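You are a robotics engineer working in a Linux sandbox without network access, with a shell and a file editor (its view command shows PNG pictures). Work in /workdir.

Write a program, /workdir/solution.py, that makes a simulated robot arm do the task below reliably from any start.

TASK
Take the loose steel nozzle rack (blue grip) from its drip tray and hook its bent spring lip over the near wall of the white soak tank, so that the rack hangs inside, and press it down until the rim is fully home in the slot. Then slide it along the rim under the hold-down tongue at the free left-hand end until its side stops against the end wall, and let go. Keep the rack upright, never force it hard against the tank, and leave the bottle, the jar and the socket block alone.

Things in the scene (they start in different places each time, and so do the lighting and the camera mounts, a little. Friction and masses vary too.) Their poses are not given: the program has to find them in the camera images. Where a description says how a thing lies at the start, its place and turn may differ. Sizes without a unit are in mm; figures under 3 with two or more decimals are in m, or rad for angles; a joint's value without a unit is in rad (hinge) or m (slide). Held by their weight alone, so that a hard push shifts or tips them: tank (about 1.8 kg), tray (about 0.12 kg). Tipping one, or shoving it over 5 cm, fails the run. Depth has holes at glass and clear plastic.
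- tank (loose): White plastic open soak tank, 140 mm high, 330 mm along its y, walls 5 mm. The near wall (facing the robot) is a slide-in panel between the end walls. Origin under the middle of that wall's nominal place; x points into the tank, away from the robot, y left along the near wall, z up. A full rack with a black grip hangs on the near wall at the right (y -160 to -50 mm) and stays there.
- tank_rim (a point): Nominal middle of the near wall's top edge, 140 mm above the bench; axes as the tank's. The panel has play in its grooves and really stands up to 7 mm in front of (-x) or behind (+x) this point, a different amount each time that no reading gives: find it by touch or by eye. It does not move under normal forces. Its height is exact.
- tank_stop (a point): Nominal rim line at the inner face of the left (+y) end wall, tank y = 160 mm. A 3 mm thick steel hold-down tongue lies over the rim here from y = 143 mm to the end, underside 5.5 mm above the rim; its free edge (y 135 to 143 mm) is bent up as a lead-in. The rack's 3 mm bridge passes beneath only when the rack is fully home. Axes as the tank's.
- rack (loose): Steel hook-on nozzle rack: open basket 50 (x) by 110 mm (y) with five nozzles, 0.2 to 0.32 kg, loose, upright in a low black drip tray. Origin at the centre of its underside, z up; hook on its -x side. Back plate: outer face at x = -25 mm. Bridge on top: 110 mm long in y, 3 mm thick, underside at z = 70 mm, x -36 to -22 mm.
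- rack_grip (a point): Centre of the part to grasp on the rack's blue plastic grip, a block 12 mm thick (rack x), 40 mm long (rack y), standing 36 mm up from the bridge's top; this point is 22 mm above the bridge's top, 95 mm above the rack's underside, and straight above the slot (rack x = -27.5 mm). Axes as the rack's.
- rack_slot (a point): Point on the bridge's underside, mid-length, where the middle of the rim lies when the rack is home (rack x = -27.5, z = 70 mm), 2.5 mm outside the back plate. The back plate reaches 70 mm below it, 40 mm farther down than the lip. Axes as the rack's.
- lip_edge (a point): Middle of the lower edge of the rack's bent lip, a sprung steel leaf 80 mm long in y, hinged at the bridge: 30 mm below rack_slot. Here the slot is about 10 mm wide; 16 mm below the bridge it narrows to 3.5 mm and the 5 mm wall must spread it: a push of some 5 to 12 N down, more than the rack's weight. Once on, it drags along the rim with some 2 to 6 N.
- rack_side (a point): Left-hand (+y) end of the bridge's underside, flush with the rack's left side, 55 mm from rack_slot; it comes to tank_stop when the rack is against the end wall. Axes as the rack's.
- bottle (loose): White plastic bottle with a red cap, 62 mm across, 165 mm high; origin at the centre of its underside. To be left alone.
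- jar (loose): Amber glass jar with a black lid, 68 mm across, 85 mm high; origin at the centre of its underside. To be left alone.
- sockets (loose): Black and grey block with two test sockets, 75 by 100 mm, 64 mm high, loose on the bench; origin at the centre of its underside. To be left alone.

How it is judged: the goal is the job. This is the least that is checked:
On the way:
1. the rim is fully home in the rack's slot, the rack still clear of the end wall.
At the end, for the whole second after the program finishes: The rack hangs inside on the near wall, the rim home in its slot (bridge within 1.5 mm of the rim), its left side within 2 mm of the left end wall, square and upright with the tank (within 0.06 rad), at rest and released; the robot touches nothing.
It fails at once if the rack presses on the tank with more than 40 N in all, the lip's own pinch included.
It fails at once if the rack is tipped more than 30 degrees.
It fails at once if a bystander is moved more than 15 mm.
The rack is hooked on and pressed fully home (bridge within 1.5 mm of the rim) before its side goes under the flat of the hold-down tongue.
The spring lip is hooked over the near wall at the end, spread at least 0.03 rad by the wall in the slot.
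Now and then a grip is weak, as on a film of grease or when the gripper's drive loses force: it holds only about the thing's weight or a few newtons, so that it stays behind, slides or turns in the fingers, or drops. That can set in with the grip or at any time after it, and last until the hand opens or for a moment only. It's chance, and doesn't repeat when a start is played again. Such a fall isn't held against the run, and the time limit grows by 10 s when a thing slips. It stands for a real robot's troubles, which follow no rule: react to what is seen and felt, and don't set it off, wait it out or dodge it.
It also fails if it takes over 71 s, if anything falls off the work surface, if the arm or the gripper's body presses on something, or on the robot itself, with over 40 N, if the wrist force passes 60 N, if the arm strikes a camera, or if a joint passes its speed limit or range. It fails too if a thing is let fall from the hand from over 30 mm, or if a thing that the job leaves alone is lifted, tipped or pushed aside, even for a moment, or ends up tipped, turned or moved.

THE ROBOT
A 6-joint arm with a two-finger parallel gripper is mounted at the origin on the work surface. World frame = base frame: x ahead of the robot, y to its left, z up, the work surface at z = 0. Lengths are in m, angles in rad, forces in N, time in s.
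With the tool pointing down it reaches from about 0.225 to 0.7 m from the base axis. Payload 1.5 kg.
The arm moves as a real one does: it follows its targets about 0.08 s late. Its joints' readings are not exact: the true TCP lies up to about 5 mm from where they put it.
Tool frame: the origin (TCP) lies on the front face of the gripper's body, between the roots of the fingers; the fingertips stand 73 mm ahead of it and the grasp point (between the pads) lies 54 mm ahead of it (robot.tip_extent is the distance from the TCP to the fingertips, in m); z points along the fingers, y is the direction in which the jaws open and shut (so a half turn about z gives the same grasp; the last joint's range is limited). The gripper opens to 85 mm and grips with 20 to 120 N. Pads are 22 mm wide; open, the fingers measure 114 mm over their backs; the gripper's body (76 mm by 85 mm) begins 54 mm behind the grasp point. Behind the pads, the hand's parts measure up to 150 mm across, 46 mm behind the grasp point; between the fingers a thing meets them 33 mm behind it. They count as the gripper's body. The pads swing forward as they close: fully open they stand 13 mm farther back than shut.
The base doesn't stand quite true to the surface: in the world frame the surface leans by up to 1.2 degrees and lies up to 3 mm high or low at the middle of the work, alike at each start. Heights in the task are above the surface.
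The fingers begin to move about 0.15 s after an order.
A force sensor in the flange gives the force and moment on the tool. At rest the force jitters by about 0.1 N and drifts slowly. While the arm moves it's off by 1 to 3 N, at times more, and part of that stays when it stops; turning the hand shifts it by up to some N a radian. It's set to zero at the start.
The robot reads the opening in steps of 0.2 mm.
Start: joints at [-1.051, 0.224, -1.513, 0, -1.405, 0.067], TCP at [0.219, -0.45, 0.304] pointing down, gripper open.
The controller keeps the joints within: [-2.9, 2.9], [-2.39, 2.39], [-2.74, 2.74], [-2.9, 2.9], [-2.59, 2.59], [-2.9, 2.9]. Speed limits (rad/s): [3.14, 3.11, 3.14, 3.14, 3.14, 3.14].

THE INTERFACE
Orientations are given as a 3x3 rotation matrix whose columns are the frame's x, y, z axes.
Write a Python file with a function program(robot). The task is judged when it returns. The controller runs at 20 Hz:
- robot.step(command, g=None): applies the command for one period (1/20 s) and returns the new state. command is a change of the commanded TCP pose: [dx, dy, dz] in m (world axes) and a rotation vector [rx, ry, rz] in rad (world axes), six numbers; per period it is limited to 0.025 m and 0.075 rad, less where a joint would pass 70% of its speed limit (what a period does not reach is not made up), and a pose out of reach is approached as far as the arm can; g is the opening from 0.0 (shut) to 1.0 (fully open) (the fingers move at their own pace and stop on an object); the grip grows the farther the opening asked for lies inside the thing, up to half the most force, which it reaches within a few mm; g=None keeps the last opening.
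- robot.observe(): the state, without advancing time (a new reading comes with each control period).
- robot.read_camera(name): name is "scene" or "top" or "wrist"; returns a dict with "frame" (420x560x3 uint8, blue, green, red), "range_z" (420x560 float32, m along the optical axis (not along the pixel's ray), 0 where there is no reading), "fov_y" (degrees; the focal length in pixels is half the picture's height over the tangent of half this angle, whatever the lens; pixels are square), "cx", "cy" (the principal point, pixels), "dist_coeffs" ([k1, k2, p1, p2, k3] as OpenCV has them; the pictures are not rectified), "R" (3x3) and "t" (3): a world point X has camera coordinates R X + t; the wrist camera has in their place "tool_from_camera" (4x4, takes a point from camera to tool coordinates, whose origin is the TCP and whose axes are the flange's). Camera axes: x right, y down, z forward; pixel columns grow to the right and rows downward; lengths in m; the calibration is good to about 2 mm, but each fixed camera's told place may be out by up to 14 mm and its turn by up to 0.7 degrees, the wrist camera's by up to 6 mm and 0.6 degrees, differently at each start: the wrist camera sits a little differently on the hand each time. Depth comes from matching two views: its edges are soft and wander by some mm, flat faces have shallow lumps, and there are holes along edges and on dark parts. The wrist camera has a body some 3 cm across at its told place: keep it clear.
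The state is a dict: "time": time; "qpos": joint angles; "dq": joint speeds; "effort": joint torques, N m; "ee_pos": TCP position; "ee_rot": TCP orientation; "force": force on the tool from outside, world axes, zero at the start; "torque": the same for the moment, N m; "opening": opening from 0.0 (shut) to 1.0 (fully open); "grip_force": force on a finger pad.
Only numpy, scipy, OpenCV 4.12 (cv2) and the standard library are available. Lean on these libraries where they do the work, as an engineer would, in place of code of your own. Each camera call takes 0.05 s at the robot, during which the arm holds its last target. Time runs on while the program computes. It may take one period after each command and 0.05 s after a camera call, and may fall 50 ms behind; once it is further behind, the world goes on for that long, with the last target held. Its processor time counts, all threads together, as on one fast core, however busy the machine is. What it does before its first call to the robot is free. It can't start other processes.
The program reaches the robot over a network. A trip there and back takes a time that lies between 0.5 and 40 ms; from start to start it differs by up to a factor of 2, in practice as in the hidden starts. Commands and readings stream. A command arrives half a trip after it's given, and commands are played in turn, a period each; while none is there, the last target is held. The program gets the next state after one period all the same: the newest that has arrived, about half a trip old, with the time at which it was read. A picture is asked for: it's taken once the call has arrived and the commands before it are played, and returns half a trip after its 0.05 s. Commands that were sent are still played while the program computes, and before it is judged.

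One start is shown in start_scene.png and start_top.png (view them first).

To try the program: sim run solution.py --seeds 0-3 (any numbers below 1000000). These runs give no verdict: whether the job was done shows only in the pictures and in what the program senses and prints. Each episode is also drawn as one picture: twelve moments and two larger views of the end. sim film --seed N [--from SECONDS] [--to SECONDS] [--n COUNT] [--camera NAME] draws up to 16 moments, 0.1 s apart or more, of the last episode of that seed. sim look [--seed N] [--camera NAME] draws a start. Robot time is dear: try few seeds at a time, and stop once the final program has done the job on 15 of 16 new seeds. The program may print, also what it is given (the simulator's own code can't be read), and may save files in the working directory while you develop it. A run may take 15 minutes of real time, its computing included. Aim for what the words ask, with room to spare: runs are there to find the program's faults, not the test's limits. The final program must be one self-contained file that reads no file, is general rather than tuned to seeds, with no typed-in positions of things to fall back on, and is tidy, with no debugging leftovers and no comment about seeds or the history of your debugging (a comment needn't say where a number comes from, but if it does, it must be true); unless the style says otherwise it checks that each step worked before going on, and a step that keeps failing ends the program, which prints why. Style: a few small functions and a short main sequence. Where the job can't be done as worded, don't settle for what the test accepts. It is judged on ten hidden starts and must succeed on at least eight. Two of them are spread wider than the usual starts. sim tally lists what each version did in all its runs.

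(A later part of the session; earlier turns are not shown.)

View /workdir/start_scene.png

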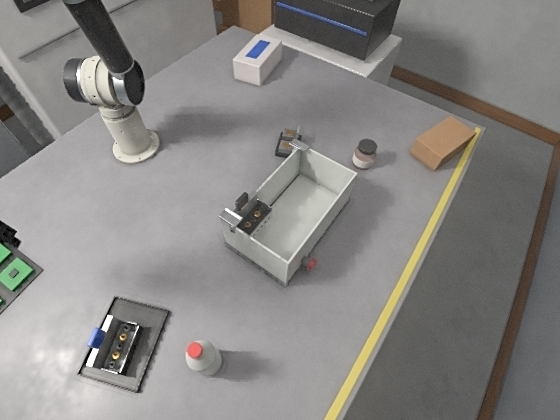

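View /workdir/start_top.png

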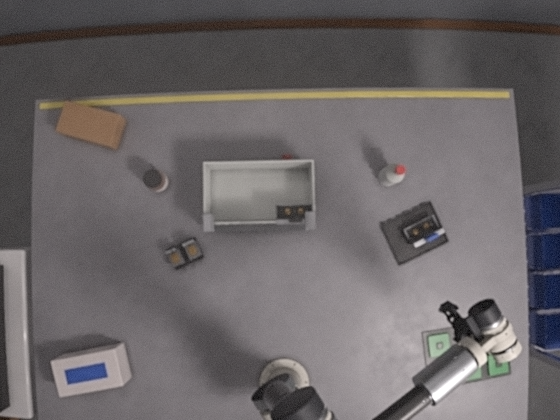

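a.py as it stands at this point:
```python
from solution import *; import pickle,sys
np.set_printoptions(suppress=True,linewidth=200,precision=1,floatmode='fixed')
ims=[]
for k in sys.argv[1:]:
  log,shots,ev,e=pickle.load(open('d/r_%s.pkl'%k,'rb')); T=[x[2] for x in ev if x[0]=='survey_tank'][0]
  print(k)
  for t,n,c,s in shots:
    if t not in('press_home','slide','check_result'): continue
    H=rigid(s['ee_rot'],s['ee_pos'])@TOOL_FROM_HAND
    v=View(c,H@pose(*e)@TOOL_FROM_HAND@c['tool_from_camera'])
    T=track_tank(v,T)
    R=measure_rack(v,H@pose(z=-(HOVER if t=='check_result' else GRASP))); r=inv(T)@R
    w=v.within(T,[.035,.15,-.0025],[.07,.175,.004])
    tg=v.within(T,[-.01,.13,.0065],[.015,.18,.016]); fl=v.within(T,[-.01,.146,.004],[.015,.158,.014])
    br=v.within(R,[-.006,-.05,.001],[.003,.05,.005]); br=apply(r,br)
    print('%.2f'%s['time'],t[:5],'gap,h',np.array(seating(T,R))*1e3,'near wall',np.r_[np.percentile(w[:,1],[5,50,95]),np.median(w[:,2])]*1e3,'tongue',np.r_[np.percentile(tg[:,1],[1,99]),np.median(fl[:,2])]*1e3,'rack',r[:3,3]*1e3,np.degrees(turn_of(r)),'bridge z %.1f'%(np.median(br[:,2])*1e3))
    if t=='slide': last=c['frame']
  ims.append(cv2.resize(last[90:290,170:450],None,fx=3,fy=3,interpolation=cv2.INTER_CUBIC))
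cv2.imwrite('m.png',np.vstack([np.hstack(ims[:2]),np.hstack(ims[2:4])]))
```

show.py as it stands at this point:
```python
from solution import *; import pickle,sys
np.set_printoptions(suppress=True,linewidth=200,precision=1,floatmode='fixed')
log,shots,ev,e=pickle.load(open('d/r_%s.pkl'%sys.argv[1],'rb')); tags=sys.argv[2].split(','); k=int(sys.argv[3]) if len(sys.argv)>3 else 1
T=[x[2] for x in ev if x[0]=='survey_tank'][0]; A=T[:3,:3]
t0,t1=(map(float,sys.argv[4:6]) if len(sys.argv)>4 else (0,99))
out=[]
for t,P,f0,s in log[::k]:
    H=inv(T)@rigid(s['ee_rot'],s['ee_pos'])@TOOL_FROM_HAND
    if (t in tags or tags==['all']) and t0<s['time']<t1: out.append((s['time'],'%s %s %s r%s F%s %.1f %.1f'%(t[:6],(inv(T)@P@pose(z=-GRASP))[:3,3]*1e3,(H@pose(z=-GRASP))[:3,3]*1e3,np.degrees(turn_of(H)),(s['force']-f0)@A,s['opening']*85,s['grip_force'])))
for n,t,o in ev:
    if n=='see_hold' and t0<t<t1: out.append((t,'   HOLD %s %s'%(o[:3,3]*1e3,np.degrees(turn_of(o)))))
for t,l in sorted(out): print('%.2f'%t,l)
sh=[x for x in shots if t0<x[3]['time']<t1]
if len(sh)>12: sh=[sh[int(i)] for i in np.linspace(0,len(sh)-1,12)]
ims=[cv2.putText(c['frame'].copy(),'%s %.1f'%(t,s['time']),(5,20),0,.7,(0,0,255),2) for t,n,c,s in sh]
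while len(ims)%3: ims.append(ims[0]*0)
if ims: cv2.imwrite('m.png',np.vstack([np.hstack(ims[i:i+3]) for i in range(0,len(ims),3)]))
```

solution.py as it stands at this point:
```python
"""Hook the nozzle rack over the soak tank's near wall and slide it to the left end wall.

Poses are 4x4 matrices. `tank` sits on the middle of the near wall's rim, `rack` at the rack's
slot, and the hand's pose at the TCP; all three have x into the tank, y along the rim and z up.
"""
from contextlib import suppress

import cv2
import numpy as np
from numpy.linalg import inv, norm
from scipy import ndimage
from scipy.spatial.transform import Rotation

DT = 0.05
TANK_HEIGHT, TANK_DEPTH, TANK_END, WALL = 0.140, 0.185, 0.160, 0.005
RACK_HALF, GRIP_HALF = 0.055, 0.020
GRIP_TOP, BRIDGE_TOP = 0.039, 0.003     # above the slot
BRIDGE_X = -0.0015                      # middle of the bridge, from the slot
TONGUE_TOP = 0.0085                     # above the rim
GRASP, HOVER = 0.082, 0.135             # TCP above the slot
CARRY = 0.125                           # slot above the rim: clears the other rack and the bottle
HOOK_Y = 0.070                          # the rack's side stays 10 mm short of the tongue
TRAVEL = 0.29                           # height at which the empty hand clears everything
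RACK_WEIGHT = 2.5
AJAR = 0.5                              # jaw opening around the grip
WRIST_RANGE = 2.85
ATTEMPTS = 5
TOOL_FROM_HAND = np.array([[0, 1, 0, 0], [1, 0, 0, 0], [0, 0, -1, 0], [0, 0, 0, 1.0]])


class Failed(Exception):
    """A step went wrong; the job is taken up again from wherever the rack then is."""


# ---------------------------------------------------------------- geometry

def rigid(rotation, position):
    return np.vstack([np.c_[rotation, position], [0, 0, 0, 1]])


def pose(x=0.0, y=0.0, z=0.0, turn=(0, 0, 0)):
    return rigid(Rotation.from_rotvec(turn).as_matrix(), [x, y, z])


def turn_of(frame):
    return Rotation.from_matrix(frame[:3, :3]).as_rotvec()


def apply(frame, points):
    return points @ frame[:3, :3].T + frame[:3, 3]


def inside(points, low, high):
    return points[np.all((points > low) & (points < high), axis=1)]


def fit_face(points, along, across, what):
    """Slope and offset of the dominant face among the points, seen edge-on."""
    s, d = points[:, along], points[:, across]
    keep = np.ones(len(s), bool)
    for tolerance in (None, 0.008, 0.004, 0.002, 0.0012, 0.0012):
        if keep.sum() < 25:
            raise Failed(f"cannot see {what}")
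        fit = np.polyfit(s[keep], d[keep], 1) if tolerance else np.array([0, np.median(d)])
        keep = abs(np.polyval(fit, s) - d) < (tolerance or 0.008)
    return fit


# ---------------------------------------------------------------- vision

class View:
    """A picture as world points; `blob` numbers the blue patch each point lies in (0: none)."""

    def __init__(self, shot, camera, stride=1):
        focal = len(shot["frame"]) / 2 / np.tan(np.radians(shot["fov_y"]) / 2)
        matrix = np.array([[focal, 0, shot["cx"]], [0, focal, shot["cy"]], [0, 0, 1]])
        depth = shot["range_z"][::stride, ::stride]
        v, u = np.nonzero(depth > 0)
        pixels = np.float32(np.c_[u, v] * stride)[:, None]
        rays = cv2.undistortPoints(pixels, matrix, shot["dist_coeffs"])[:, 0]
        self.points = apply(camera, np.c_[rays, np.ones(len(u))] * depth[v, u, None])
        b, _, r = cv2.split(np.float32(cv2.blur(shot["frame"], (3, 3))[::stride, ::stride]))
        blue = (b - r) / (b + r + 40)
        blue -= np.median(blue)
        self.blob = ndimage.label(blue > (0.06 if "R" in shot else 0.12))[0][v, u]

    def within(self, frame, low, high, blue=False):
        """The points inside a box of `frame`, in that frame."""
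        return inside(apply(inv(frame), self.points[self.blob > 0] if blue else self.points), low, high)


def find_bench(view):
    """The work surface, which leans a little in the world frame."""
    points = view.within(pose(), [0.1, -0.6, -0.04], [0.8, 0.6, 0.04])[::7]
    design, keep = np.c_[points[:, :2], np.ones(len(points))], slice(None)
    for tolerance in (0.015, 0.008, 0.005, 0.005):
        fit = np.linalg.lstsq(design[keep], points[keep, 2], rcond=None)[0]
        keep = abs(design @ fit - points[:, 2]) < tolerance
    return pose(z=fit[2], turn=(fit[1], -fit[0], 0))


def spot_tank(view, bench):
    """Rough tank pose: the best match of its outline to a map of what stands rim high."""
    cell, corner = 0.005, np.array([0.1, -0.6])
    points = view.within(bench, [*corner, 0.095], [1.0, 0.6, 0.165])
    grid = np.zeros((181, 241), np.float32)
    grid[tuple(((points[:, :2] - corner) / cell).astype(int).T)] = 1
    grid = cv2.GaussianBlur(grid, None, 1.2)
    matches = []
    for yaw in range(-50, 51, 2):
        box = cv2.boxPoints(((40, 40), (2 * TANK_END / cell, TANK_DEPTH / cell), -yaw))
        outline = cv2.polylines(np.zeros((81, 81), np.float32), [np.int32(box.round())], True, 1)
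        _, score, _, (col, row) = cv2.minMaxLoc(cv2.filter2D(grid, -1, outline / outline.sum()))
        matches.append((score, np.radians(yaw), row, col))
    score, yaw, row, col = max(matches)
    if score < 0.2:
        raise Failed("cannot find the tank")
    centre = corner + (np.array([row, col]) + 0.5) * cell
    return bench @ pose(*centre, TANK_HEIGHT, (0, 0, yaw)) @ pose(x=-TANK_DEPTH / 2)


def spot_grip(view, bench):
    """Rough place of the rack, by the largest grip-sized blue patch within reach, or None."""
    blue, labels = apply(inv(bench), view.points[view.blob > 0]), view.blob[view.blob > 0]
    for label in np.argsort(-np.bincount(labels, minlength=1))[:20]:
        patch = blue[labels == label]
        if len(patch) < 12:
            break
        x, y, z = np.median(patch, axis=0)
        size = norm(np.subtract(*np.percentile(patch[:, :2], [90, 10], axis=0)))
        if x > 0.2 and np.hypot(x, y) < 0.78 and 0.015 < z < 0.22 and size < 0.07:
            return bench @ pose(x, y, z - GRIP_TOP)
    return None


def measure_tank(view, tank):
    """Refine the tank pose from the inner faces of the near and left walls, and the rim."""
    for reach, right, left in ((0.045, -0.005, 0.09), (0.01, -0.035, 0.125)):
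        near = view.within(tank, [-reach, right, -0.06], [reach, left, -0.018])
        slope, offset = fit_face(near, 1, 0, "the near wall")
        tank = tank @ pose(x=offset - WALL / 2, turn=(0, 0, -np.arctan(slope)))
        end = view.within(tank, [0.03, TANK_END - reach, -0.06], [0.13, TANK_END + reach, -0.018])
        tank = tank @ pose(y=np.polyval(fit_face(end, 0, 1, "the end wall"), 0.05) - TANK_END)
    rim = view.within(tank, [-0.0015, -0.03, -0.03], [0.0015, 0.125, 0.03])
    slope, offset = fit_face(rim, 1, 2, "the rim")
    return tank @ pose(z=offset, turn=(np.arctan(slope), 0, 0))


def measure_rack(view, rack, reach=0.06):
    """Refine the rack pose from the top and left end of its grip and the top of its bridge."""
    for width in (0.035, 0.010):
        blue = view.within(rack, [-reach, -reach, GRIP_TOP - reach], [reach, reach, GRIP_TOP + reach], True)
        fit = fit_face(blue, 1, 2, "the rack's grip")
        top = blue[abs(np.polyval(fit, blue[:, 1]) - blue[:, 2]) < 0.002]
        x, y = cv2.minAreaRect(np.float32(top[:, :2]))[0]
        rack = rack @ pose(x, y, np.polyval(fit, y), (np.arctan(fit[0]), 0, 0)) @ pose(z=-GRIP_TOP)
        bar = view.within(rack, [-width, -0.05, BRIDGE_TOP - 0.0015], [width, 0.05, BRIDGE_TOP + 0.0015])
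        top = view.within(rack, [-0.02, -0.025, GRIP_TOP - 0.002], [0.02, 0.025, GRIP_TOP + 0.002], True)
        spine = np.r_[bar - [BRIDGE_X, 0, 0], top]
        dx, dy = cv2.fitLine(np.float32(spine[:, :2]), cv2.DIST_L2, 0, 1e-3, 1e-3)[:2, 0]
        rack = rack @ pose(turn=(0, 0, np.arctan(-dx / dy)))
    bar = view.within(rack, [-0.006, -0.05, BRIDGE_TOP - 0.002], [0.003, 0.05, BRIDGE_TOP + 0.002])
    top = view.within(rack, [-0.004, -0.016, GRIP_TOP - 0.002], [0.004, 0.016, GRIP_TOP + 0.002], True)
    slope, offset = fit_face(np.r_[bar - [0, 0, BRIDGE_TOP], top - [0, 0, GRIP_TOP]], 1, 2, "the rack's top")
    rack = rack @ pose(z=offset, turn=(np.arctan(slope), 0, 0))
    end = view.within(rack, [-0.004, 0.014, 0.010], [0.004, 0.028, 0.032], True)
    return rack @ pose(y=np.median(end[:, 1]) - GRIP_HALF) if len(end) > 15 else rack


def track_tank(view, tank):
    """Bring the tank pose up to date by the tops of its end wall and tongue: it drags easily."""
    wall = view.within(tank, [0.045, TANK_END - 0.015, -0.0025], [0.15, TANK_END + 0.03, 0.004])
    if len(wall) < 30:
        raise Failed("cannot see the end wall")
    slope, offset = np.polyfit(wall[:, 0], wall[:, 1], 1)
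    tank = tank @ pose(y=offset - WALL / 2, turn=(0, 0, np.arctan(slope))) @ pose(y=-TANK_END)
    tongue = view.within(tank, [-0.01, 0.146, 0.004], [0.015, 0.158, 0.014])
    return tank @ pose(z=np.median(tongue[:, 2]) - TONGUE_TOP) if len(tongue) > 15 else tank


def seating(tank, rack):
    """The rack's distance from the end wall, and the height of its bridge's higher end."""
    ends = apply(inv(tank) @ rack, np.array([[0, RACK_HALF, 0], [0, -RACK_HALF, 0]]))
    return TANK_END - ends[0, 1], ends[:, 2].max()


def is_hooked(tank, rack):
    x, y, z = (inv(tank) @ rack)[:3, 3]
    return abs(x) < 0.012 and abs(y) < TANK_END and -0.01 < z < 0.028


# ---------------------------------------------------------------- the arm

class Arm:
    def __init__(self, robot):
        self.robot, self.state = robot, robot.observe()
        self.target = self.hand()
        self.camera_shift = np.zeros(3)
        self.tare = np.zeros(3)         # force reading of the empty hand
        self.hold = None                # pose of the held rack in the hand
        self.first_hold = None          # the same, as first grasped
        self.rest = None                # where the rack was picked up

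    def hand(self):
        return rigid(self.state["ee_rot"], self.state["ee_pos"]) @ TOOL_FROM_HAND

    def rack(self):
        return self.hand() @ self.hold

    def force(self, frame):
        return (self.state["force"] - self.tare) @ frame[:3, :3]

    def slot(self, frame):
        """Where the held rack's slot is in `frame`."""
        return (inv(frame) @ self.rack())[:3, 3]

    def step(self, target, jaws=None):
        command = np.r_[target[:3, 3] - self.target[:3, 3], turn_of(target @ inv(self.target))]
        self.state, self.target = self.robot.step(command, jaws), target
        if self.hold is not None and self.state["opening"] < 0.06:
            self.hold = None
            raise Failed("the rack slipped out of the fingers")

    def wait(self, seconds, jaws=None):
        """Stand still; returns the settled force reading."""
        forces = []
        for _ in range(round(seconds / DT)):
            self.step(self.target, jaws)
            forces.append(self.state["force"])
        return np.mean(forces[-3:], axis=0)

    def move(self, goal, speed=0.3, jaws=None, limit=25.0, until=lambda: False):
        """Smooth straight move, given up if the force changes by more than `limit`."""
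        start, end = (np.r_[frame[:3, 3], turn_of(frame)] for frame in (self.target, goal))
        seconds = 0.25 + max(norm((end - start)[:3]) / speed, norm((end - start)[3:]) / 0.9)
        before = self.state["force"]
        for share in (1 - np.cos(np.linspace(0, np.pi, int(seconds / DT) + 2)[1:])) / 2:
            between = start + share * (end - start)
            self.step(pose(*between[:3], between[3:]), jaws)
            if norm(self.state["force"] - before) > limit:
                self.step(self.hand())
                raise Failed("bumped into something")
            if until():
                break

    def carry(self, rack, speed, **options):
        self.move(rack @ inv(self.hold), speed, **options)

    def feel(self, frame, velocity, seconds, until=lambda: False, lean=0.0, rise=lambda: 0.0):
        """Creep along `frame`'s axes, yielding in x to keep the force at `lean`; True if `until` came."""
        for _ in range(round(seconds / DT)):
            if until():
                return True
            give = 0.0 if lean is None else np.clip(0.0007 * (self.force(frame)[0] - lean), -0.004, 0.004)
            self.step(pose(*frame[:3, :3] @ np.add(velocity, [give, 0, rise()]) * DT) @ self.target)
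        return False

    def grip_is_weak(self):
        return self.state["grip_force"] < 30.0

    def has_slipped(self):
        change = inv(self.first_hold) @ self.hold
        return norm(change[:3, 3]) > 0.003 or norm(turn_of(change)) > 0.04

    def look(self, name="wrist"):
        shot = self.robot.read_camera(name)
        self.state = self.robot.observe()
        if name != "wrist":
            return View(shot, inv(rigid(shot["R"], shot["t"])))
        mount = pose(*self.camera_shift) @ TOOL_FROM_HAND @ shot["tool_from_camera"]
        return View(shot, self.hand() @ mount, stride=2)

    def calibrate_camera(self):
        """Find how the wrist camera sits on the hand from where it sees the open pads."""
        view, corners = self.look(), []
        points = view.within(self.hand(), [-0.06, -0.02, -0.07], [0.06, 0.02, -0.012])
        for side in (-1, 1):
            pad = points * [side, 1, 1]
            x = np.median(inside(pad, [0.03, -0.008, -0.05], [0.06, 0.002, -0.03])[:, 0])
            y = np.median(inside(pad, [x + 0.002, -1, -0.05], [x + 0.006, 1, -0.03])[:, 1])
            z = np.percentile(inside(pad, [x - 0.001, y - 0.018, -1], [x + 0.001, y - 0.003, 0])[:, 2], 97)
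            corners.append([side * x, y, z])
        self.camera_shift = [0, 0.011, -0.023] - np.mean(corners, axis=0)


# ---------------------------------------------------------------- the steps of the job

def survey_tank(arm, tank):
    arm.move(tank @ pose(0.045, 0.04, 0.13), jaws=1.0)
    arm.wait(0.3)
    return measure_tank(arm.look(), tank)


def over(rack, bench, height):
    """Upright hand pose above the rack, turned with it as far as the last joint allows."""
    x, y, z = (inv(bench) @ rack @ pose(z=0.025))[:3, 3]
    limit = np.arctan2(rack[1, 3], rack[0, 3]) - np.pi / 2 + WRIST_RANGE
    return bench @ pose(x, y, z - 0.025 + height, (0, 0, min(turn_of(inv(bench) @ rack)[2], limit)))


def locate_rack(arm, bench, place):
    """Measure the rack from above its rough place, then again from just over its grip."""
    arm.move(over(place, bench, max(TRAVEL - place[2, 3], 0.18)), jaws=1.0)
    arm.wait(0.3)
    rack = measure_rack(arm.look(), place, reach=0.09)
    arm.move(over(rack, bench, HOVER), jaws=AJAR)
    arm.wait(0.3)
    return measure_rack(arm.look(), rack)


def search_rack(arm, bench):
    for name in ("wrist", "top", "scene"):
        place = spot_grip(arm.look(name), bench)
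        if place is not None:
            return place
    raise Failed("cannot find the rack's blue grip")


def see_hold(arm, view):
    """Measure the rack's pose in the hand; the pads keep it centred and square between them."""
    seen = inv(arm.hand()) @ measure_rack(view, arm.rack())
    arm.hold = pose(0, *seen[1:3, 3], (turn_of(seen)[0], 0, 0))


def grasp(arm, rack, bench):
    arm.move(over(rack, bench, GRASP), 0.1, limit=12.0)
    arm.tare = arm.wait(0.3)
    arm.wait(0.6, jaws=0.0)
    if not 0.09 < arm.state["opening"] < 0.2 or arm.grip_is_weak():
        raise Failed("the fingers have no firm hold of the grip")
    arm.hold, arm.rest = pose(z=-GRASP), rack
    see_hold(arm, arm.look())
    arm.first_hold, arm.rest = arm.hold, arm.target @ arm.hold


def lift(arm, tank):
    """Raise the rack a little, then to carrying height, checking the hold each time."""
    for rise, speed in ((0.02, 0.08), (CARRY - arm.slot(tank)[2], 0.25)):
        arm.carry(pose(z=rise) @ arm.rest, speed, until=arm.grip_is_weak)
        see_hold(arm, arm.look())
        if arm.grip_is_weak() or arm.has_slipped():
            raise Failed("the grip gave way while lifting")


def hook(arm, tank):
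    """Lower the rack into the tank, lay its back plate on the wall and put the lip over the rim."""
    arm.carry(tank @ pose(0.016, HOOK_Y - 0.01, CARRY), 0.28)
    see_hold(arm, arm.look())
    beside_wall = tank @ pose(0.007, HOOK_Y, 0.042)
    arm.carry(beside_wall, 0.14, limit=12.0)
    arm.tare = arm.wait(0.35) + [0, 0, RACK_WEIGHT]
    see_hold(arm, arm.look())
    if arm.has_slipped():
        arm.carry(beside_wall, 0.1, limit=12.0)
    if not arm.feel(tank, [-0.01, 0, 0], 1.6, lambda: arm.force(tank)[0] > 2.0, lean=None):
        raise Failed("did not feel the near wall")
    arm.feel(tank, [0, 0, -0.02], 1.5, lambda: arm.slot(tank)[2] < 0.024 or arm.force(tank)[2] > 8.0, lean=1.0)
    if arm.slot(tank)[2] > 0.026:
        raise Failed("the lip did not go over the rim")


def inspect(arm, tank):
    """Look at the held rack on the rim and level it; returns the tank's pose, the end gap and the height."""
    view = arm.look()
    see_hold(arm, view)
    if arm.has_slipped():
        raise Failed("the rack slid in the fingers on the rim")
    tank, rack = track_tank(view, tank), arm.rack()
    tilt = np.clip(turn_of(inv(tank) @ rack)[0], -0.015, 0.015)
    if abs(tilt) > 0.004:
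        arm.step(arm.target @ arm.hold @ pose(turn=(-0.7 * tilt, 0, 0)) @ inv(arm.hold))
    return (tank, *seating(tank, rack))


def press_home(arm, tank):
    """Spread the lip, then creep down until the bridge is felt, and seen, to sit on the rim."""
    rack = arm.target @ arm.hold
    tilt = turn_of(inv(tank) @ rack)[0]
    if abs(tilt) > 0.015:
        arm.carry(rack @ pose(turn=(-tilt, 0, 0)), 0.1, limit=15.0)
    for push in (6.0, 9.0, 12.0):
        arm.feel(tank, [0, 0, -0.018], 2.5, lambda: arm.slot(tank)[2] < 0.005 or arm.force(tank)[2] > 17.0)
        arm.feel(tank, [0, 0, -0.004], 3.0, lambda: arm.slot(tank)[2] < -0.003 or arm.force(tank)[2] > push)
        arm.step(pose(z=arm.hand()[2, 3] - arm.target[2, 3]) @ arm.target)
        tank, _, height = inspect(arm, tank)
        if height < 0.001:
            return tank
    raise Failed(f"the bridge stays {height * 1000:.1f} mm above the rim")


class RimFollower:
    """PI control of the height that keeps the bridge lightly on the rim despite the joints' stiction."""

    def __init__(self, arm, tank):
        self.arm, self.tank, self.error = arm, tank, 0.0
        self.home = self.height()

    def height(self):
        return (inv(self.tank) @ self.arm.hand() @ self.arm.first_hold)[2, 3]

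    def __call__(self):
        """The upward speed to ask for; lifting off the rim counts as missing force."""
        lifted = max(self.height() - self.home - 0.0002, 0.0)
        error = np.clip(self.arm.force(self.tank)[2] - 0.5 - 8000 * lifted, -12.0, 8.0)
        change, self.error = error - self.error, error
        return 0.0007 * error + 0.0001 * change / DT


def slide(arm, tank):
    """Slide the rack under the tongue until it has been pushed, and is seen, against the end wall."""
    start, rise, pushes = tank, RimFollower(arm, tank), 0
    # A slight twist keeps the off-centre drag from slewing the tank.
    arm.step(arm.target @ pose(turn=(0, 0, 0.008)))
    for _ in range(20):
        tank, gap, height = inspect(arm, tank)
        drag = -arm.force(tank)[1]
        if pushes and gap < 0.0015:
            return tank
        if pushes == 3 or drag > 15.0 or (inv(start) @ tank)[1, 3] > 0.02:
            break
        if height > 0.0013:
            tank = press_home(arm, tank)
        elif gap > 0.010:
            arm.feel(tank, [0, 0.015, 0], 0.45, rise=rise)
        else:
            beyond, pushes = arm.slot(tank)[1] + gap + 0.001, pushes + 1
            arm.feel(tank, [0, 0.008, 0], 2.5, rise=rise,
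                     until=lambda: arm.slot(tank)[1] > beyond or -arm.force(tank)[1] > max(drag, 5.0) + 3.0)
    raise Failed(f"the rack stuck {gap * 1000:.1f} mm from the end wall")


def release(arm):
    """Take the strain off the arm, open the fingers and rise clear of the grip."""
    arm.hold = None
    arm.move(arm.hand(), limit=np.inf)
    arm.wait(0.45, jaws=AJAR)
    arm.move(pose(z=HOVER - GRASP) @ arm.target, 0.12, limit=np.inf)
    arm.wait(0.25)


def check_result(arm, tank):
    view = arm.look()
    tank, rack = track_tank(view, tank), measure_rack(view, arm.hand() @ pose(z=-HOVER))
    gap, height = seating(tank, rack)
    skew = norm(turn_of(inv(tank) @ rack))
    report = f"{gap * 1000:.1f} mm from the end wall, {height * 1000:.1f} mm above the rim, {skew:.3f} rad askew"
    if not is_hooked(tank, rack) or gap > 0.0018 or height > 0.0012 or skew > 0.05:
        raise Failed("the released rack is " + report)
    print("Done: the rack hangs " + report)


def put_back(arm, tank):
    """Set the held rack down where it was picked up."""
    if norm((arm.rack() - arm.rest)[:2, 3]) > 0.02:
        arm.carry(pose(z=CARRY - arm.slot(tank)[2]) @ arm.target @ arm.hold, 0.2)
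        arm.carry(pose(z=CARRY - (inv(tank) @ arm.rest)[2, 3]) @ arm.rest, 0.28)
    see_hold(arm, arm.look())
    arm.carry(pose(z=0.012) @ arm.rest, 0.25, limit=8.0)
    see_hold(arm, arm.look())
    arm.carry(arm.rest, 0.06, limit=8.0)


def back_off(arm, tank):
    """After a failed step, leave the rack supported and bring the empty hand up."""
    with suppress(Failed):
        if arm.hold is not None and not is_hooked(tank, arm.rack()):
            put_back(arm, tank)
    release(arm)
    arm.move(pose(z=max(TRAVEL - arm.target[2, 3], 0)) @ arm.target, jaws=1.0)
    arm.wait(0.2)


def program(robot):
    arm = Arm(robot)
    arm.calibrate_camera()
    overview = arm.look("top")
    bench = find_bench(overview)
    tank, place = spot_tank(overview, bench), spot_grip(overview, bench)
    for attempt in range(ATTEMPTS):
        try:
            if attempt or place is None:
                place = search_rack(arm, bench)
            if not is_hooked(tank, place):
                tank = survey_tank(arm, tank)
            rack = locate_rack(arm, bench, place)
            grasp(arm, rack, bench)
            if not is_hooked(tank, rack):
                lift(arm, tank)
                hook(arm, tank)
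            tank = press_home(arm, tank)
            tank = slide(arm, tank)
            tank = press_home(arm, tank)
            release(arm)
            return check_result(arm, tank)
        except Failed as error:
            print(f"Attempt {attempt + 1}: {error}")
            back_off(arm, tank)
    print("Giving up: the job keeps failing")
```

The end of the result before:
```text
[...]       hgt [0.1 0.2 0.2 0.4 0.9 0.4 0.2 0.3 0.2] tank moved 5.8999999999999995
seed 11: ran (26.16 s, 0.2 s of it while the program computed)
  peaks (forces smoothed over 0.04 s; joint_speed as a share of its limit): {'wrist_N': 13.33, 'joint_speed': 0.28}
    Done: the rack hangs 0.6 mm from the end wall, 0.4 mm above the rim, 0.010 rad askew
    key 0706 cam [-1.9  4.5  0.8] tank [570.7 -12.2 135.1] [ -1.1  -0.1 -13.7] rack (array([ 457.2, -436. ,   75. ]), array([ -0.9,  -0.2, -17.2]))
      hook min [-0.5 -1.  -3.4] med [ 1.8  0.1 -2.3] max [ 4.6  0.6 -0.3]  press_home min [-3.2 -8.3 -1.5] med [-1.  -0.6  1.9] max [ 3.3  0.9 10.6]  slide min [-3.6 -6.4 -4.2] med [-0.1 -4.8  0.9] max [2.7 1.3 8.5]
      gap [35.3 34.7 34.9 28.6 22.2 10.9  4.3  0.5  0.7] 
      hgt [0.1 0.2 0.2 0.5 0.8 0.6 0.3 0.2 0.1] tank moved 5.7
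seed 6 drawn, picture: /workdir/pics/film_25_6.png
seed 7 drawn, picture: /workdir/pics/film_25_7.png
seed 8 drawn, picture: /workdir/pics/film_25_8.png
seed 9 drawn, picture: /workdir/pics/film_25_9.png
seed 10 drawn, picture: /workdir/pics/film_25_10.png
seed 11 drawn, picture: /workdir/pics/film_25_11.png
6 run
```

```bash
cd /workdir; cat > a.py <<'E'
from solution import *; import pickle,sys,glob
from scipy.optimize import least_squares
np.set_printoptions(suppress=True,linewidth=200,precision=2)
Q=[];P=[]
for k in '8652 9620 1837 6111 9009 7289 0706 3000 8780'.split():
  log,shots,ev,e=pickle.load(open('d/r_%s.pkl'%k,'rb')); T=[x[2] for x in ev if x[0]=='survey_tank'][0]
  g=[(s['force']-f)[2] for t,_,f,s in log if t=='grasp' and s['opening']<.3]
  q=np.array([s['qpos'] for *_,s in log]); Q+=list(q[::5]); P+=[s['ee_pos'] for *_,s in log[::5]]
  t,n,c,s=shots[-1]; H=rigid(s['ee_rot'],s['ee_pos'])@TOOL_FROM_HAND
  v=View(c,H@pose(*e)@TOOL_FROM_HAND@c['tool_from_camera']); T=track_tank(v,T)
  fl=v.within(T,[.008,.06,-.06],[.045,.125,-.044]); sl=fit_face(fl,0,2,'')
  w=v.within(T,[.06,.161,-.003],[.16,.164,.003]); sw=fit_face(w,0,2,'')
  print(k,'grasp Fz',np.array(g[:6]),'q3max %.2f q6min %.2f'%(q[:,2].max(),q[:,5].min()),'roll %.3f wall %.3f'%(sl[0],sw[0]))
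Q=np.array(Q);P=np.array(P); a=Q[:,1]; b=Q[:,1]-Q[:,2]
A=np.c_[np.sin(a),np.cos(a),np.sin(b),np.cos(b),np.ones(len(a))]
for y in(np.hypot(P[:,0],P[:,1]),P[:,2]): print(np.linalg.lstsq(A,y,rcond=None)[0]*1e3)
E
python3 a.py
```

```text
8652 grasp Fz [-0.06  8.57  4.39  4.    4.06  4.06] q3max -1.26 q6min -2.49 roll -0.002 wall -0.011
9620 grasp Fz [ 0.12 -0.24 -1.91 -0.67 -0.78 -0.97] q3max -1.37 q6min -1.43 roll -0.001 wall -0.011
1837 grasp Fz [0.43 0.11 0.92 7.18 6.87 7.23] q3max -1.33 q6min -1.39 roll 0.003 wall -0.011
6111 grasp Fz [ 0.03 -0.28 -1.84 -2.38 -2.33 -2.43] q3max -1.07 q6min -2.41 roll -0.002 wall 0.000
9009 grasp Fz [-0.06 -0.41 -0.63  2.75  2.77  2.87] q3max -0.84 q6min -1.71 roll -0.004 wall -0.010
7289 grasp Fz [-0.11 10.64  7.46  6.38  6.7   6.57] q3max -1.04 q6min -2.52 roll -0.001 wall -0.011
Traceback (most recent call last):
  File "/workdir/a.py", line 11, in <module>
    fl=v.within(T,[.008,.06,-.06],[.045,.125,-.044]); sl=fit_face(fl,0,2,'')
                                                         ~~~~~~~~^^^^^^^^^^^
  File "/workdir/solution.py", line 63, in fit_face
    raise Failed(f"cannot see {what}")
solution.Failed: cannot see
```

```bash
cd /workdir; sed -i "s/\[.008,.06,-.06\],\[.045,.125,-.044\]/[.008,.06,-.075],[.045,.125,-.035]/; s/'roll %.3f wall %.3f'%(sl\[0\],sw\[0\])/'roll %.3f z %.3f'%(sl[0],sl[1]), np.histogram(fl[:,2],8,(-.075,-.035))[0]/" a.py; python3 a.py; python3 show.py 0706 none 1 20 30 >/dev/null; python3 show.py 9620 grasp,lift 1 7 10 | cut -c1-150
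```

View /workdir/pics/film_25_11.png

```text
8652 grasp Fz [-0.06  8.57  4.39  4.    4.06  4.06] q3max -1.26 q6min -2.49 roll 0.011 z -0.043 [   0    0    0    0    0    1 1678  274]
9620 grasp Fz [ 0.12 -0.24 -1.91 -0.67 -0.78 -0.97] q3max -1.37 q6min -1.43 roll -0.010 z -0.043 [   0    0    0    0    0   10 1767  232]
1837 grasp Fz [0.43 0.11 0.92 7.18 6.87 7.23] q3max -1.33 q6min -1.39 roll -0.009 z -0.042 [   0    0    0    0    0    2 1773  285]
6111 grasp Fz [ 0.03 -0.28 -1.84 -2.38 -2.33 -2.43] q3max -1.07 q6min -2.41 roll 0.001 z -0.043 [   0    0    0    0    0    1 1708  261]
9009 grasp Fz [-0.06 -0.41 -0.63  2.75  2.77  2.87] q3max -0.84 q6min -1.71 roll 0.003 z -0.043 [   0    0    0    0    0    8 1802  274]
7289 grasp Fz [-0.11 10.64  7.46  6.38  6.7   6.57] q3max -1.04 q6min -2.52 roll -0.001 z -0.043 [   0    0    0    0    0    1 1656  241]
0706 grasp Fz [-0.23 -0.5  -0.5   2.88  2.44  2.58] q3max -0.90 q6min -2.28 roll 0.017 z -0.043 [   0    0    0    0    0    0 1491  276]
3000 grasp Fz [ 0.04 -0.06 -1.44 -1.67 -1.98 -1.6 ] q3max -1.08 q6min -2.38 roll 0.001 z -0.042 [   0    0    0    0    0    0 1740  277]
8780 grasp Fz [-1.02  1.27  0.47  0.58  0.24  0.69] q3max -0.58 q6min -2.29 roll 0.005 z -0.043 [   0    0    0    0    0    0 1485  250]
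[354.04  -9.52 404.74   5.91  33.44]
[  4.55 366.42   2.03 424.69  14.51]
7.01 grasp [-103.8  365.6  -31.4] [-103.4  365.9  -25.5] r[ 0.7 -0.1 -4.6] F[-3.3 -0.8  0.1] 42.5 0.0
7.06 grasp [-103.9  365.5  -36.7] [-103.7  365.7  -31.1] r[ 0.6 -0.0 -4.6] F[-4.5 -1.2  1.0] 42.5 0.0
7.11 grasp [-103.9  365.4  -41.9] [-103.7  365.3  -36.7] r[ 0.6 -0.0 -4.5] F[-3.1 -0.9  0.4] 42.5 0.0
7.16 grasp [-103.9  365.4  -46.9] [-103.8  365.2  -42.2] r[ 0.5  0.0 -4.4] F[-3.7 -0.9  0.1] 42.5 0.0
7.21 grasp [-104.0  365.3  -51.6] [-104.0  365.1  -47.4] r[ 0.5  0.0 -4.4] F[-3.5 -1.5  0.1] 42.5 0.0
7.26 grasp [-104.0  365.2  -55.7] [-104.1  365.0  -52.1] r[ 0.5  0.0 -4.4] F[-3.2 -1.0  0.3] 42.5 0.0
7.31 grasp [-104.0  365.2  -59.0] [-104.1  364.9  -56.1] r[ 0.5  0.1 -4.3] F[-2.9 -0.6  0.6] 42.5 0.0
7.36 grasp [-104.1  365.2  -61.5] [-104.2  364.8  -59.4] r[ 0.5  0.1 -4.3] F[-2.8 -0.4 -0.3] 42.5 0.0
7.41 grasp [-104.1  365.2  -63.0] [-104.2  364.8  -61.7] r[ 0.5  0.1 -4.3] F[-3.8 -1.0  0.4] 42.5 0.0
7.46 grasp [-104.1  365.1  -63.5] [-104.2  364.8  -63.1] r[ 0.5  0.1 -4.3] F[-3.3 -0.5 -0.2] 42.5 0.0
7.51 grasp [-104.1  365.1  -63.5] [-104.2  364.8  -63.5] r[ 0.5  0.1 -4.3] F[-3.6 -1.0  0.4] 42.5 0.0
7.56 grasp [-104.1  365.1  -63.5] [-104.1  364.9  -63.5] r[ 0.5  0.0 -4.3] F[-3.2 -0.8  0.0] 42.5 0.0
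7.61 grasp [-104.1  365.1  -63.5] [-104.1  364.9  -63.5] r[ 0.5  0.0 -4.3] F[-3.7 -0.9  0.5] 42.5 0.0
7.66 grasp [-104.1  365.1  -63.5] [-104.1  364.9  -63.4] r[ 0.5  0.0 -4.3] F[-3.1 -0.5  0.3] 42.5 0.0
7.71 grasp [-104.1  365.1  -63.5] [-104.1  364.9  -63.4] r[ 0.5  0.0 -4.3] F[-3.4 -0.9  0.8] 42.5 0.0
7.76 grasp [-104.1  365.1  -63.5] [-104.1  364.9  -63.4] r[ 0.5  0.0 -4.3] F[-0.1 -0.1  0.3] 42.5 0.0
7.81 grasp [-104.1  365.1  -63.5] [-104.1  364.9  -63.4] r[ 0.5  0.0 -4.3] F[ 0.2 -0.2 -0.3] 42.5 0.0
7.86 grasp [-104.1  365.1  -63.5] [-104.1  364.9  -63.4] r[ 0.5  0.0 -4.3] F[0.3 0.1 0.3] 42.5 0.0
7.91 grasp [-104.1  365.1  -63.5] [-104.1  364.9  -63.4] r[ 0.5  0.0 -4.3] F[ 0.4 -0.1 -0.5] 38.9 0.0
7.96 grasp [-104.1  365.1  -63.5] [-104.1  364.9  -63.4] r[ 0.5  0.0 -4.3] F[ 0.0  0.2 -0.1] 31.8 0.0
8.01 grasp [-104.1  365.1  -63.5] [-104.1  364.9  -63.4] r[ 0.5  0.0 -4.3] F[-0.2 -0.3  0.1] 24.3 0.0
8.06 grasp [-104.1  365.1  -63.5] [-104.1  364.9  -63.4] r[ 0.5  0.0 -4.3] F[ 0.1  0.2 -0.2] 16.8 0.0
8.11 grasp [-104.1  365.1  -63.5] [-104.0  364.9  -63.4] r[ 0.5  0.0 -4.3] F[ 2.2  1.2 -1.9] 10.9 59.0
8.16 grasp [-104.1  365.1  -63.5] [-104.0  364.9  -63.4] r[ 0.5  0.0 -4.3] F[-0.5  0.5 -0.6] 10.9 59.3
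8.21 grasp [-104.1  365.1  -63.5] [-104.0  364.9  -63.4] r[ 0.5  0.0 -4.3] F[-0.5  0.1 -0.8] 10.9 59.2
8.26 grasp [-104.1  365.1  -63.5] [-104.0  364.9  -63.4] r[ 0.5  0.0 -4.3] F[-0.3 -0.1 -1.0] 10.9 59.2
8.31 grasp [-104.1  365.1  -63.5] [-104.0  364.9  -63.4] r[ 0.5  0.0 -4.3] F[-0.3 -0.3 -0.8] 10.9 59.2
8.38    HOLD [  0.0   1.2 -81.8] [-0.7  0.0  0.0]
8.43 lift [-104.1  365.1  -63.5] [-104.0  364.9  -63.4] r[ 0.5  0.0 -4.3] F[-0.1  0.2 -0.8] 10.9 59.2
8.47 lift [-104.1  365.1  -63.1] [-104.0  364.9  -63.4] r[ 0.5  0.0 -4.3] F[ 0.0  0.0 -0.9] 10.9 59.2
8.53 lift [-104.0  365.1  -61.9] [-104.0  364.9  -63.4] r[ 0.5  0.0 -4.3] F[-0.3  0.3 -0.8] 10.9 59.2
8.57 lift [-104.0  365.1  -60.1] [-104.0  364.9  -63.4] r[ 0.5  0.0 -4.3] F[-0.0 -0.3 -2.5] 10.9 59.2
8.62 lift [-104.0  365.0  -57.7] [-104.3  364.6  -62.8] r[ 0.5  0.1 -4.3] F[ 0.3  0.5 -3.0] 10.9 59.0
8.68 lift [-103.9  364.9  -55.0] [-105.3  363.5  -61.2] r[ 0.3  0.2 -4.3] F[ 0.0  0.1 -3.5] 10.9 59.0
8.72 lift [-103.9  364.9  -52.1] [-105.9  362.6  -58.5] r[ 0.2  0.3 -4.2] F[ 0.4 -0.5 -3.7] 10.9 59.0
8.78 lift [-103.8  364.8  -49.4] [-105.6  362.8  -54.9] r[ 0.3  0.2 -4.2] F[-0.1 -1.0 -3.0] 10.9 59.0
8.82 lift [-103.8  364.7  -47.0] [-104.8  363.4  -51.0] r[ 0.4  0.1 -4.2] F[ 0.4  0.3 -3.8] 10.9 59.0
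8.88 lift [-103.8  364.7  -45.1] [-104.1  364.0  -47.6] r[ 0.5  0.0 -4.2] F[ 0.8 -0.7 -2.8] 10.9 59.0
8.93 lift [-103.7  364.7  -43.9] [-103.7  364.3  -45.1] r[ 0.5 -0.0 -4.2] F[-0.2 -0.2 -3.2] 10.9 59.0
8.99    HOLD [  0.0   1.3 -81.9] [-0.7  0.0  0.0]
9.04 lift [-103.7  364.6  -43.5] [-103.5  364.4  -43.1] r[ 0.5 -0.0 -4.2] F[-0.1  0.2 -2.6] 10.9 59.0
9.09 lift [-103.7  364.6  -42.4] [-103.7  364.2  -43.0] r[ 0.5  0.0 -4.2] F[ 0.1  0.5 -3.8] 10.9 59.0
9.14 lift [-103.7  364.5  -39.0] [-104.0  363.8  -42.0] r[ 0.4  0.1 -4.2] F[ 0.8  0.2 -4.4] 10.9 59.0
9.19 lift [-103.6  364.4  -33.4] [-104.3  363.3  -38.9] r[ 0.3  0.1 -4.2] F[ 0.5  0.5 -5.0] 10.9 59.0
9.24 lift [-103.4  364.2  -25.8] [-104.2  363.1  -33.2] r[ 0.3  0.2 -4.2] F[ 0.1 -0.4 -5.3] 10.9 59.0
9.29 lift [-103.3  363.9  -16.4] [-103.8  363.0  -25.1] r[ 0.3  0.1 -4.2] F[ 0.2 -0.4 -5.0] 10.9 59.0
9.34 lift [-103.1  363.7   -5.4] [-103.4  363.0  -15.1] r[ 0.4  0.1 -4.2] F[ 0.9 -0.5 -4.5] 10.9 59.0
9.39 lift [-102.9  363.4    6.8] [-103.0  362.8   -3.7] r[ 0.4  0.0 -4.2] F[-0.4  0.8 -4.2] 10.9 59.0
9.44 lift [-102.7  363.0   20.0] [-102.7  362.5    8.8] r[ 0.4  0.0 -4.2] F[-0.5 -1.3 -4.1] 10.9 59.0
9.49 lift [-102.4  362.7   33.7] [-102.3  362.2   22.2] r[ 0.4 -0.0 -4.2] F[-0.5 -0.6 -3.0] 10.9 59.0
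9.54 lift [-102.2  362.3   47.6] [-101.9  361.8   36.1] r[ 0.4 -0.0 -4.2] F[ 0.6  0.8 -4.2] 10.9 59.0
9.59 lift [-102.0  362.0   61.3] [-101.5  361.5   50.2] r[ 0.4 -0.1 -4.3] F[-0.8  1.2 -3.8] 10.9 59.0
9.64 lift [-101.8  361.6   74.4] [-101.2  361.3   64.1] r[ 0.4 -0.1 -4.3] F[-0.3  0.8 -2.3] 10.9 59.0
9.69 lift [-101.5  361.3   86.6] [-100.8  361.0   77.3] r[ 0.5 -0.1 -4.3] F[-0.1  0.3 -3.0] 10.9 59.0
9.74 lift [-101.4  361.0   97.6] [-100.5  360.7   89.6] r[ 0.5 -0.2 -4.3] F[-0.1 -0.4 -3.2] 10.9 59.0
9.79 lift [-101.2  360.8  107.0] [-100.2  360.5  100.5] r[ 0.5 -0.2 -4.3] F[ 0.1  0.5 -3.1] 10.9 59.0
9.84 lift [-101.1  360.6  114.6] [-100.0  360.3  109.9] r[ 0.5 -0.2 -4.3] F[ 0.3  0.1 -2.4] 10.9 59.0
9.89 lift [-101.0  360.4  120.2] [-99.7 360.2 117.4] r[ 0.5 -0.2 -4.3] F[ 0.7  0.1 -2.6] 10.9 59.0
9.94 lift [-100.9  360.4  123.6] [-99.6 360.1 122.7] r[ 0.5 -0.2 -4.3] F[ 0.4 -0.5 -1.9] 10.9 59.0
```

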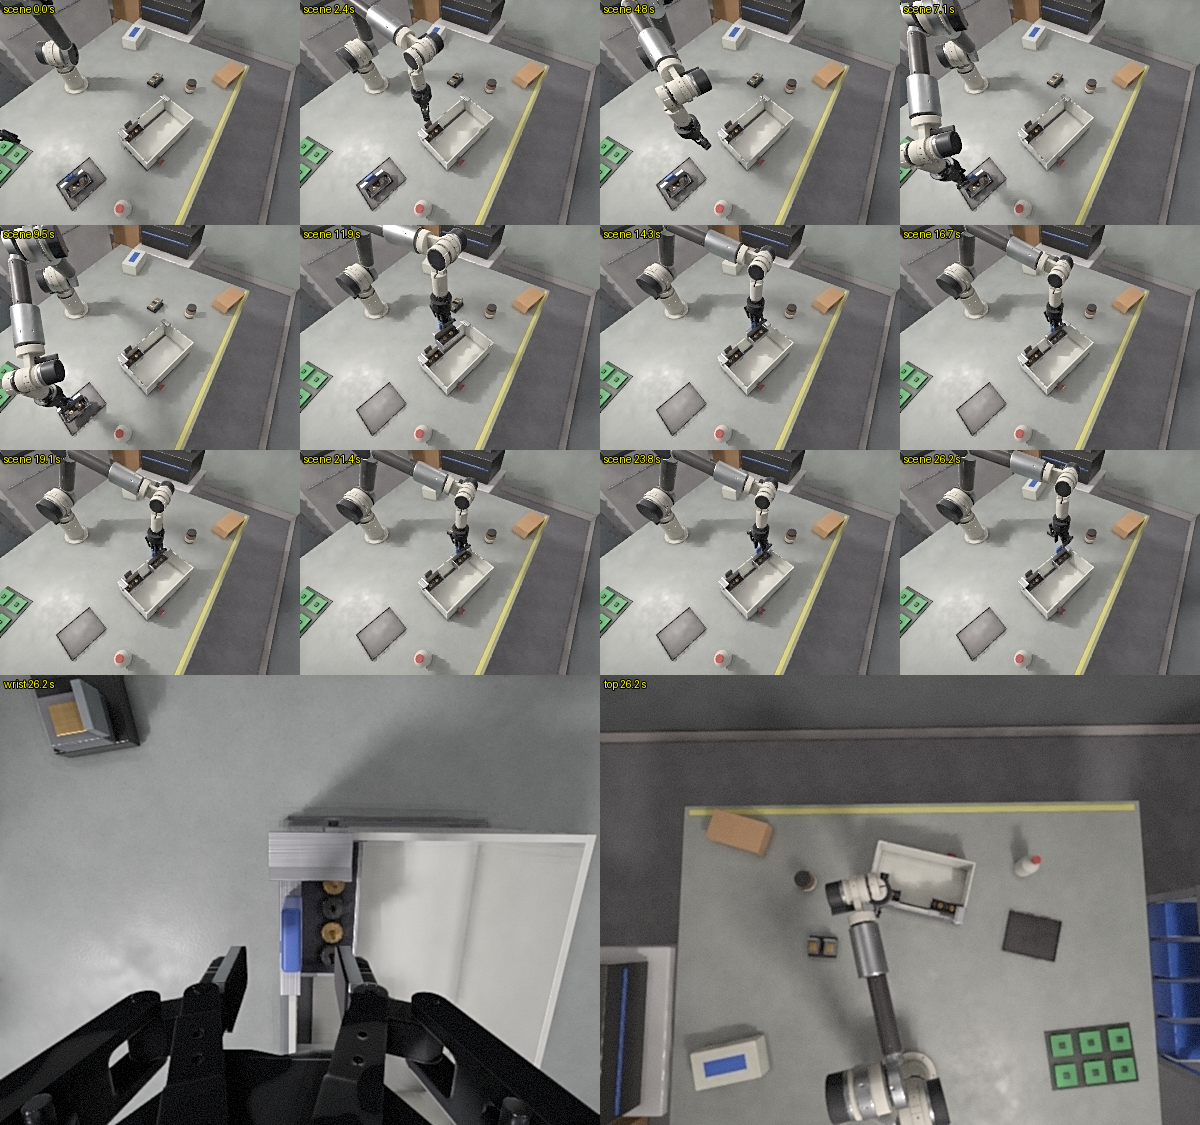

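```bash
cd /workdir; cat > edit.py <<'E'
exec(open('ed.py').read())
rep("WRIST_RANGE = 2.85\n","WRIST_RANGE, REACH = 2.85, 0.77          # usable range of the last joint and of the TCP\n")
rep('''        command = np.r_[target[:3, 3] - self.target[:3, 3], turn_of(target @ inv(self.target))]
        self.state, self.target = self.robot.step(command, jaws), target
''','''        shift, turn = target[:3, 3] - self.target[:3, 3], turn_of(target @ inv(self.target))
        shift, turn = shift / max(norm(shift) / 0.024, 1), turn / max(norm(turn) / 0.074, 1)
        self.target = rigid((pose(turn=turn) @ self.target)[:3, :3], self.target[:3, 3] + shift)
        self.state = self.robot.step(np.r_[shift, turn], jaws)
''')
rep('''        seconds = 0.25 + max(''','''        end[:2] *= min(np.sqrt(REACH ** 2 - end[2] ** 2) / norm(end[:2]), 1)
        seconds = 0.25 + max(''')
rep('''    arm.wait(0.6, jaws=0.0)
''','''    for jaws in np.linspace(0.22, 0.08, 8):
        arm.wait(DT, jaws)
    arm.wait(0.4, jaws=0.0)
''')
rep("    arm.tare = arm.wait(0.3)\n","    arm.tare = arm.wait(0.3, jaws=0.25)\n")
rep("[2] - 0.5 - 8000","[2] + 1.0 - 8000")
save()
E
python3 edit.py
inj(){ cat solution.py harness.txt > dbg_$1.py; cat >> dbg_$1.py <<E

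def _inject(s, g):
    if s.weak is None and s.tag == '$2' and s.arm.state['time'] - s.t0 > $3: s.weak = s.arm.state['time']; print('INJECT', s.tag, s.weak)
    if s.weak is not None and s.g == 0: return $5 if s.arm.state['time'] - s.weak < $4 else 0.0
    return g
E
sim run dbg_$1.py --seeds $6 > out_$1.txt; }
inj a lift 0.75 0.4 0.17 20 & inj b hook 0.5 0.4 0.17 21 & inj c hook 3.2 0.4 0.17 22 & inj d slide 0.8 1.0 0.16 23 & wait; cat out_?.txt
```

```text
seed 20: ran (34.61 s, 0.31 s of it while the program computed)
  peaks (forces smoothed over 0.04 s; joint_speed as a share of its limit): {'wrist_N': 10.9, 'joint_speed': 0.26}
  printed:
    INJECT lift 9.425
    Attempt 1: the grip gave way while lifting
    Done: the rack hangs 0.4 mm from the end wall, 0.3 mm above the rim, 0.007 rad askew
    key 9678 cam [-0.8  0.  -3.2] tank [519.7  47.4 134.2] [-1.5 -0.   0.7] rack (array([346.5, 325.1,  60.8]), array([-1.8,  0. ,  2.7]))
      hook min [-1.8 -0.3 -4.3] med [ 1.3  0.2 -2.2] max [ 3.8  0.9 -0.8]  press_home min [-2.  -4.6 -2. ] med [-0.7 -0.   1.2] max [ 2.1  1.4 11. ]  slide min [-2.9 -6.  -4. ] med [-0.8 -3.1  0.2] max [ 2.7 -0.7 11. ]
      gap [34.9 34.9 34.6 26.8 20.5 13.   6.8  0.7  0.5] 
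      hgt [0.1 0.1 0.1 1.2 0.  0.1 0.2 0.3 0.2] tank moved 7.6
seed 20 drawn, picture: /workdir/pics/film_26_20.png
1 run
seed 21: ran (52.01 s, 0.16 s of it while the program computed)
  peaks (forces smoothed over 0.04 s; joint_speed as a share of its limit): {'wrist_N': 54.99, 'joint_speed': 0.45}
  printed:
    INJECT hook 11.2167
    Attempt 1: the rack slipped out of the fingers
    Attempt 2: bumped into something
    Attempt 3: bumped into something
    Attempt 4: bumped into something
    Attempt 5: bumped into something
    Giving up: the job keeps failing
    key 0252 cam [-0.6 -1.7 -2.3] tank [540.3  25.9 134.6] [ -1.1  -0.9 -11.7] rack (array([ 544. , -433.5,   75.4]), array([-0.4, -1. , 19.2]))
      hook min [-2.  -1.9 -4.1] med [ 0.  -0.2 -2.4] max [1.2 2.  1.8]
seed 21 drawn, picture: /workdir/pics/film_27_21.png
1 run
seed 22: ran (37.58 s, 0.26 s of it while the program computed)
  peaks (forces smoothed over 0.04 s; joint_speed as a share of its limit): {'wrist_N': 17.62, 'joint_speed': 0.3}
  printed:
    INJECT hook 13.4
    Attempt 1: the rack slid in the fingers on the rim
    Attempt 2: the fingers have no firm hold of the grip
    Done: the rack hangs 0.4 mm from the end wall, 0.6 mm above the rim, 0.007 rad askew
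    key 6597 cam [-1.1  2.6  1.4] tank [586.6  31.9 134.1] [-0.7 -0.5  4.6] rack (array([437.8, 262. ,  62.7]), array([ -1.2,  -0.7, -11.2]))
      hook min [-0.4 -0.5 -4.4] med [ 0.3  0.3 -2.1] max [4.2 1.3 2.5]  press_home min [-4.4 -6.3 -4.8] med [-1.8 -3.2 -2. ] max [ 4.2  1.7 18.2]  slide min [-4.8 -7.9 -6. ] med [-0.6 -4.5 -2.1] max [ 2.4  5.1 10.2]
      gap [34.2 34.2 34.3 28.7 22.9 23.  20.3 17.7 15.8 16.2 14.7  9.2  7.1  7.4  0.9  0.8] 
      hgt [0.7 0.6 0.6 2.1 0.4 0.6 0.5 2.1 0.6 0.8 0.6 2.3 0.5 0.8 0.8 0.6] tank moved 16.9
seed 22 drawn, picture: /workdir/pics/film_29_22.png
1 run
seed 23: ran (38.27 s, 0.25 s of it while the program computed)
  peaks (forces smoothed over 0.04 s; joint_speed as a share of its limit): {'wrist_N': 12.18, 'joint_speed': 0.22}
  printed:
    Attempt 1: the rack slid in the fingers on the rim
    INJECT slide 24.6167
    Attempt 2: the rack slid in the fingers on the rim
    Done: the rack hangs -1.3 mm from the end wall, 0.2 mm above the rim, 0.005 rad askew
    key 8945 cam [-1.   1.8 -5.2] tank [618.9  15.8 134.9] [ -1.5  -0.4 -11.2] rack (array([515.5, 453.2,  59. ]), array([-1.8, -0. ,  9.8]))
      hook min [-0.5 -0.8 -3.7] med [ 1.2  0.1 -2.8] max [ 4.1  0.8 -0.8]  press_home min [-4.2 -5.8 -2.1] med [-1.1  0.1  0.6] max [ 2.8  2.4 11.9]  slide min [-3.2 -5.2 -5.2] med [-0.1 -3.7 -0.6] max [ 2.1  0.4 12. ]
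      gap [35.  34.7 34.4 26.  26.3 25.9 16.   9.4  0.5  0.7] 
      hgt [0.2 0.  0.9 0.3 0.3 0.3 0.6 0.2 0.2 0.2] tank moved 6.2
seed 23 drawn, picture: /workdir/pics/film_28_23.png
1 run
```

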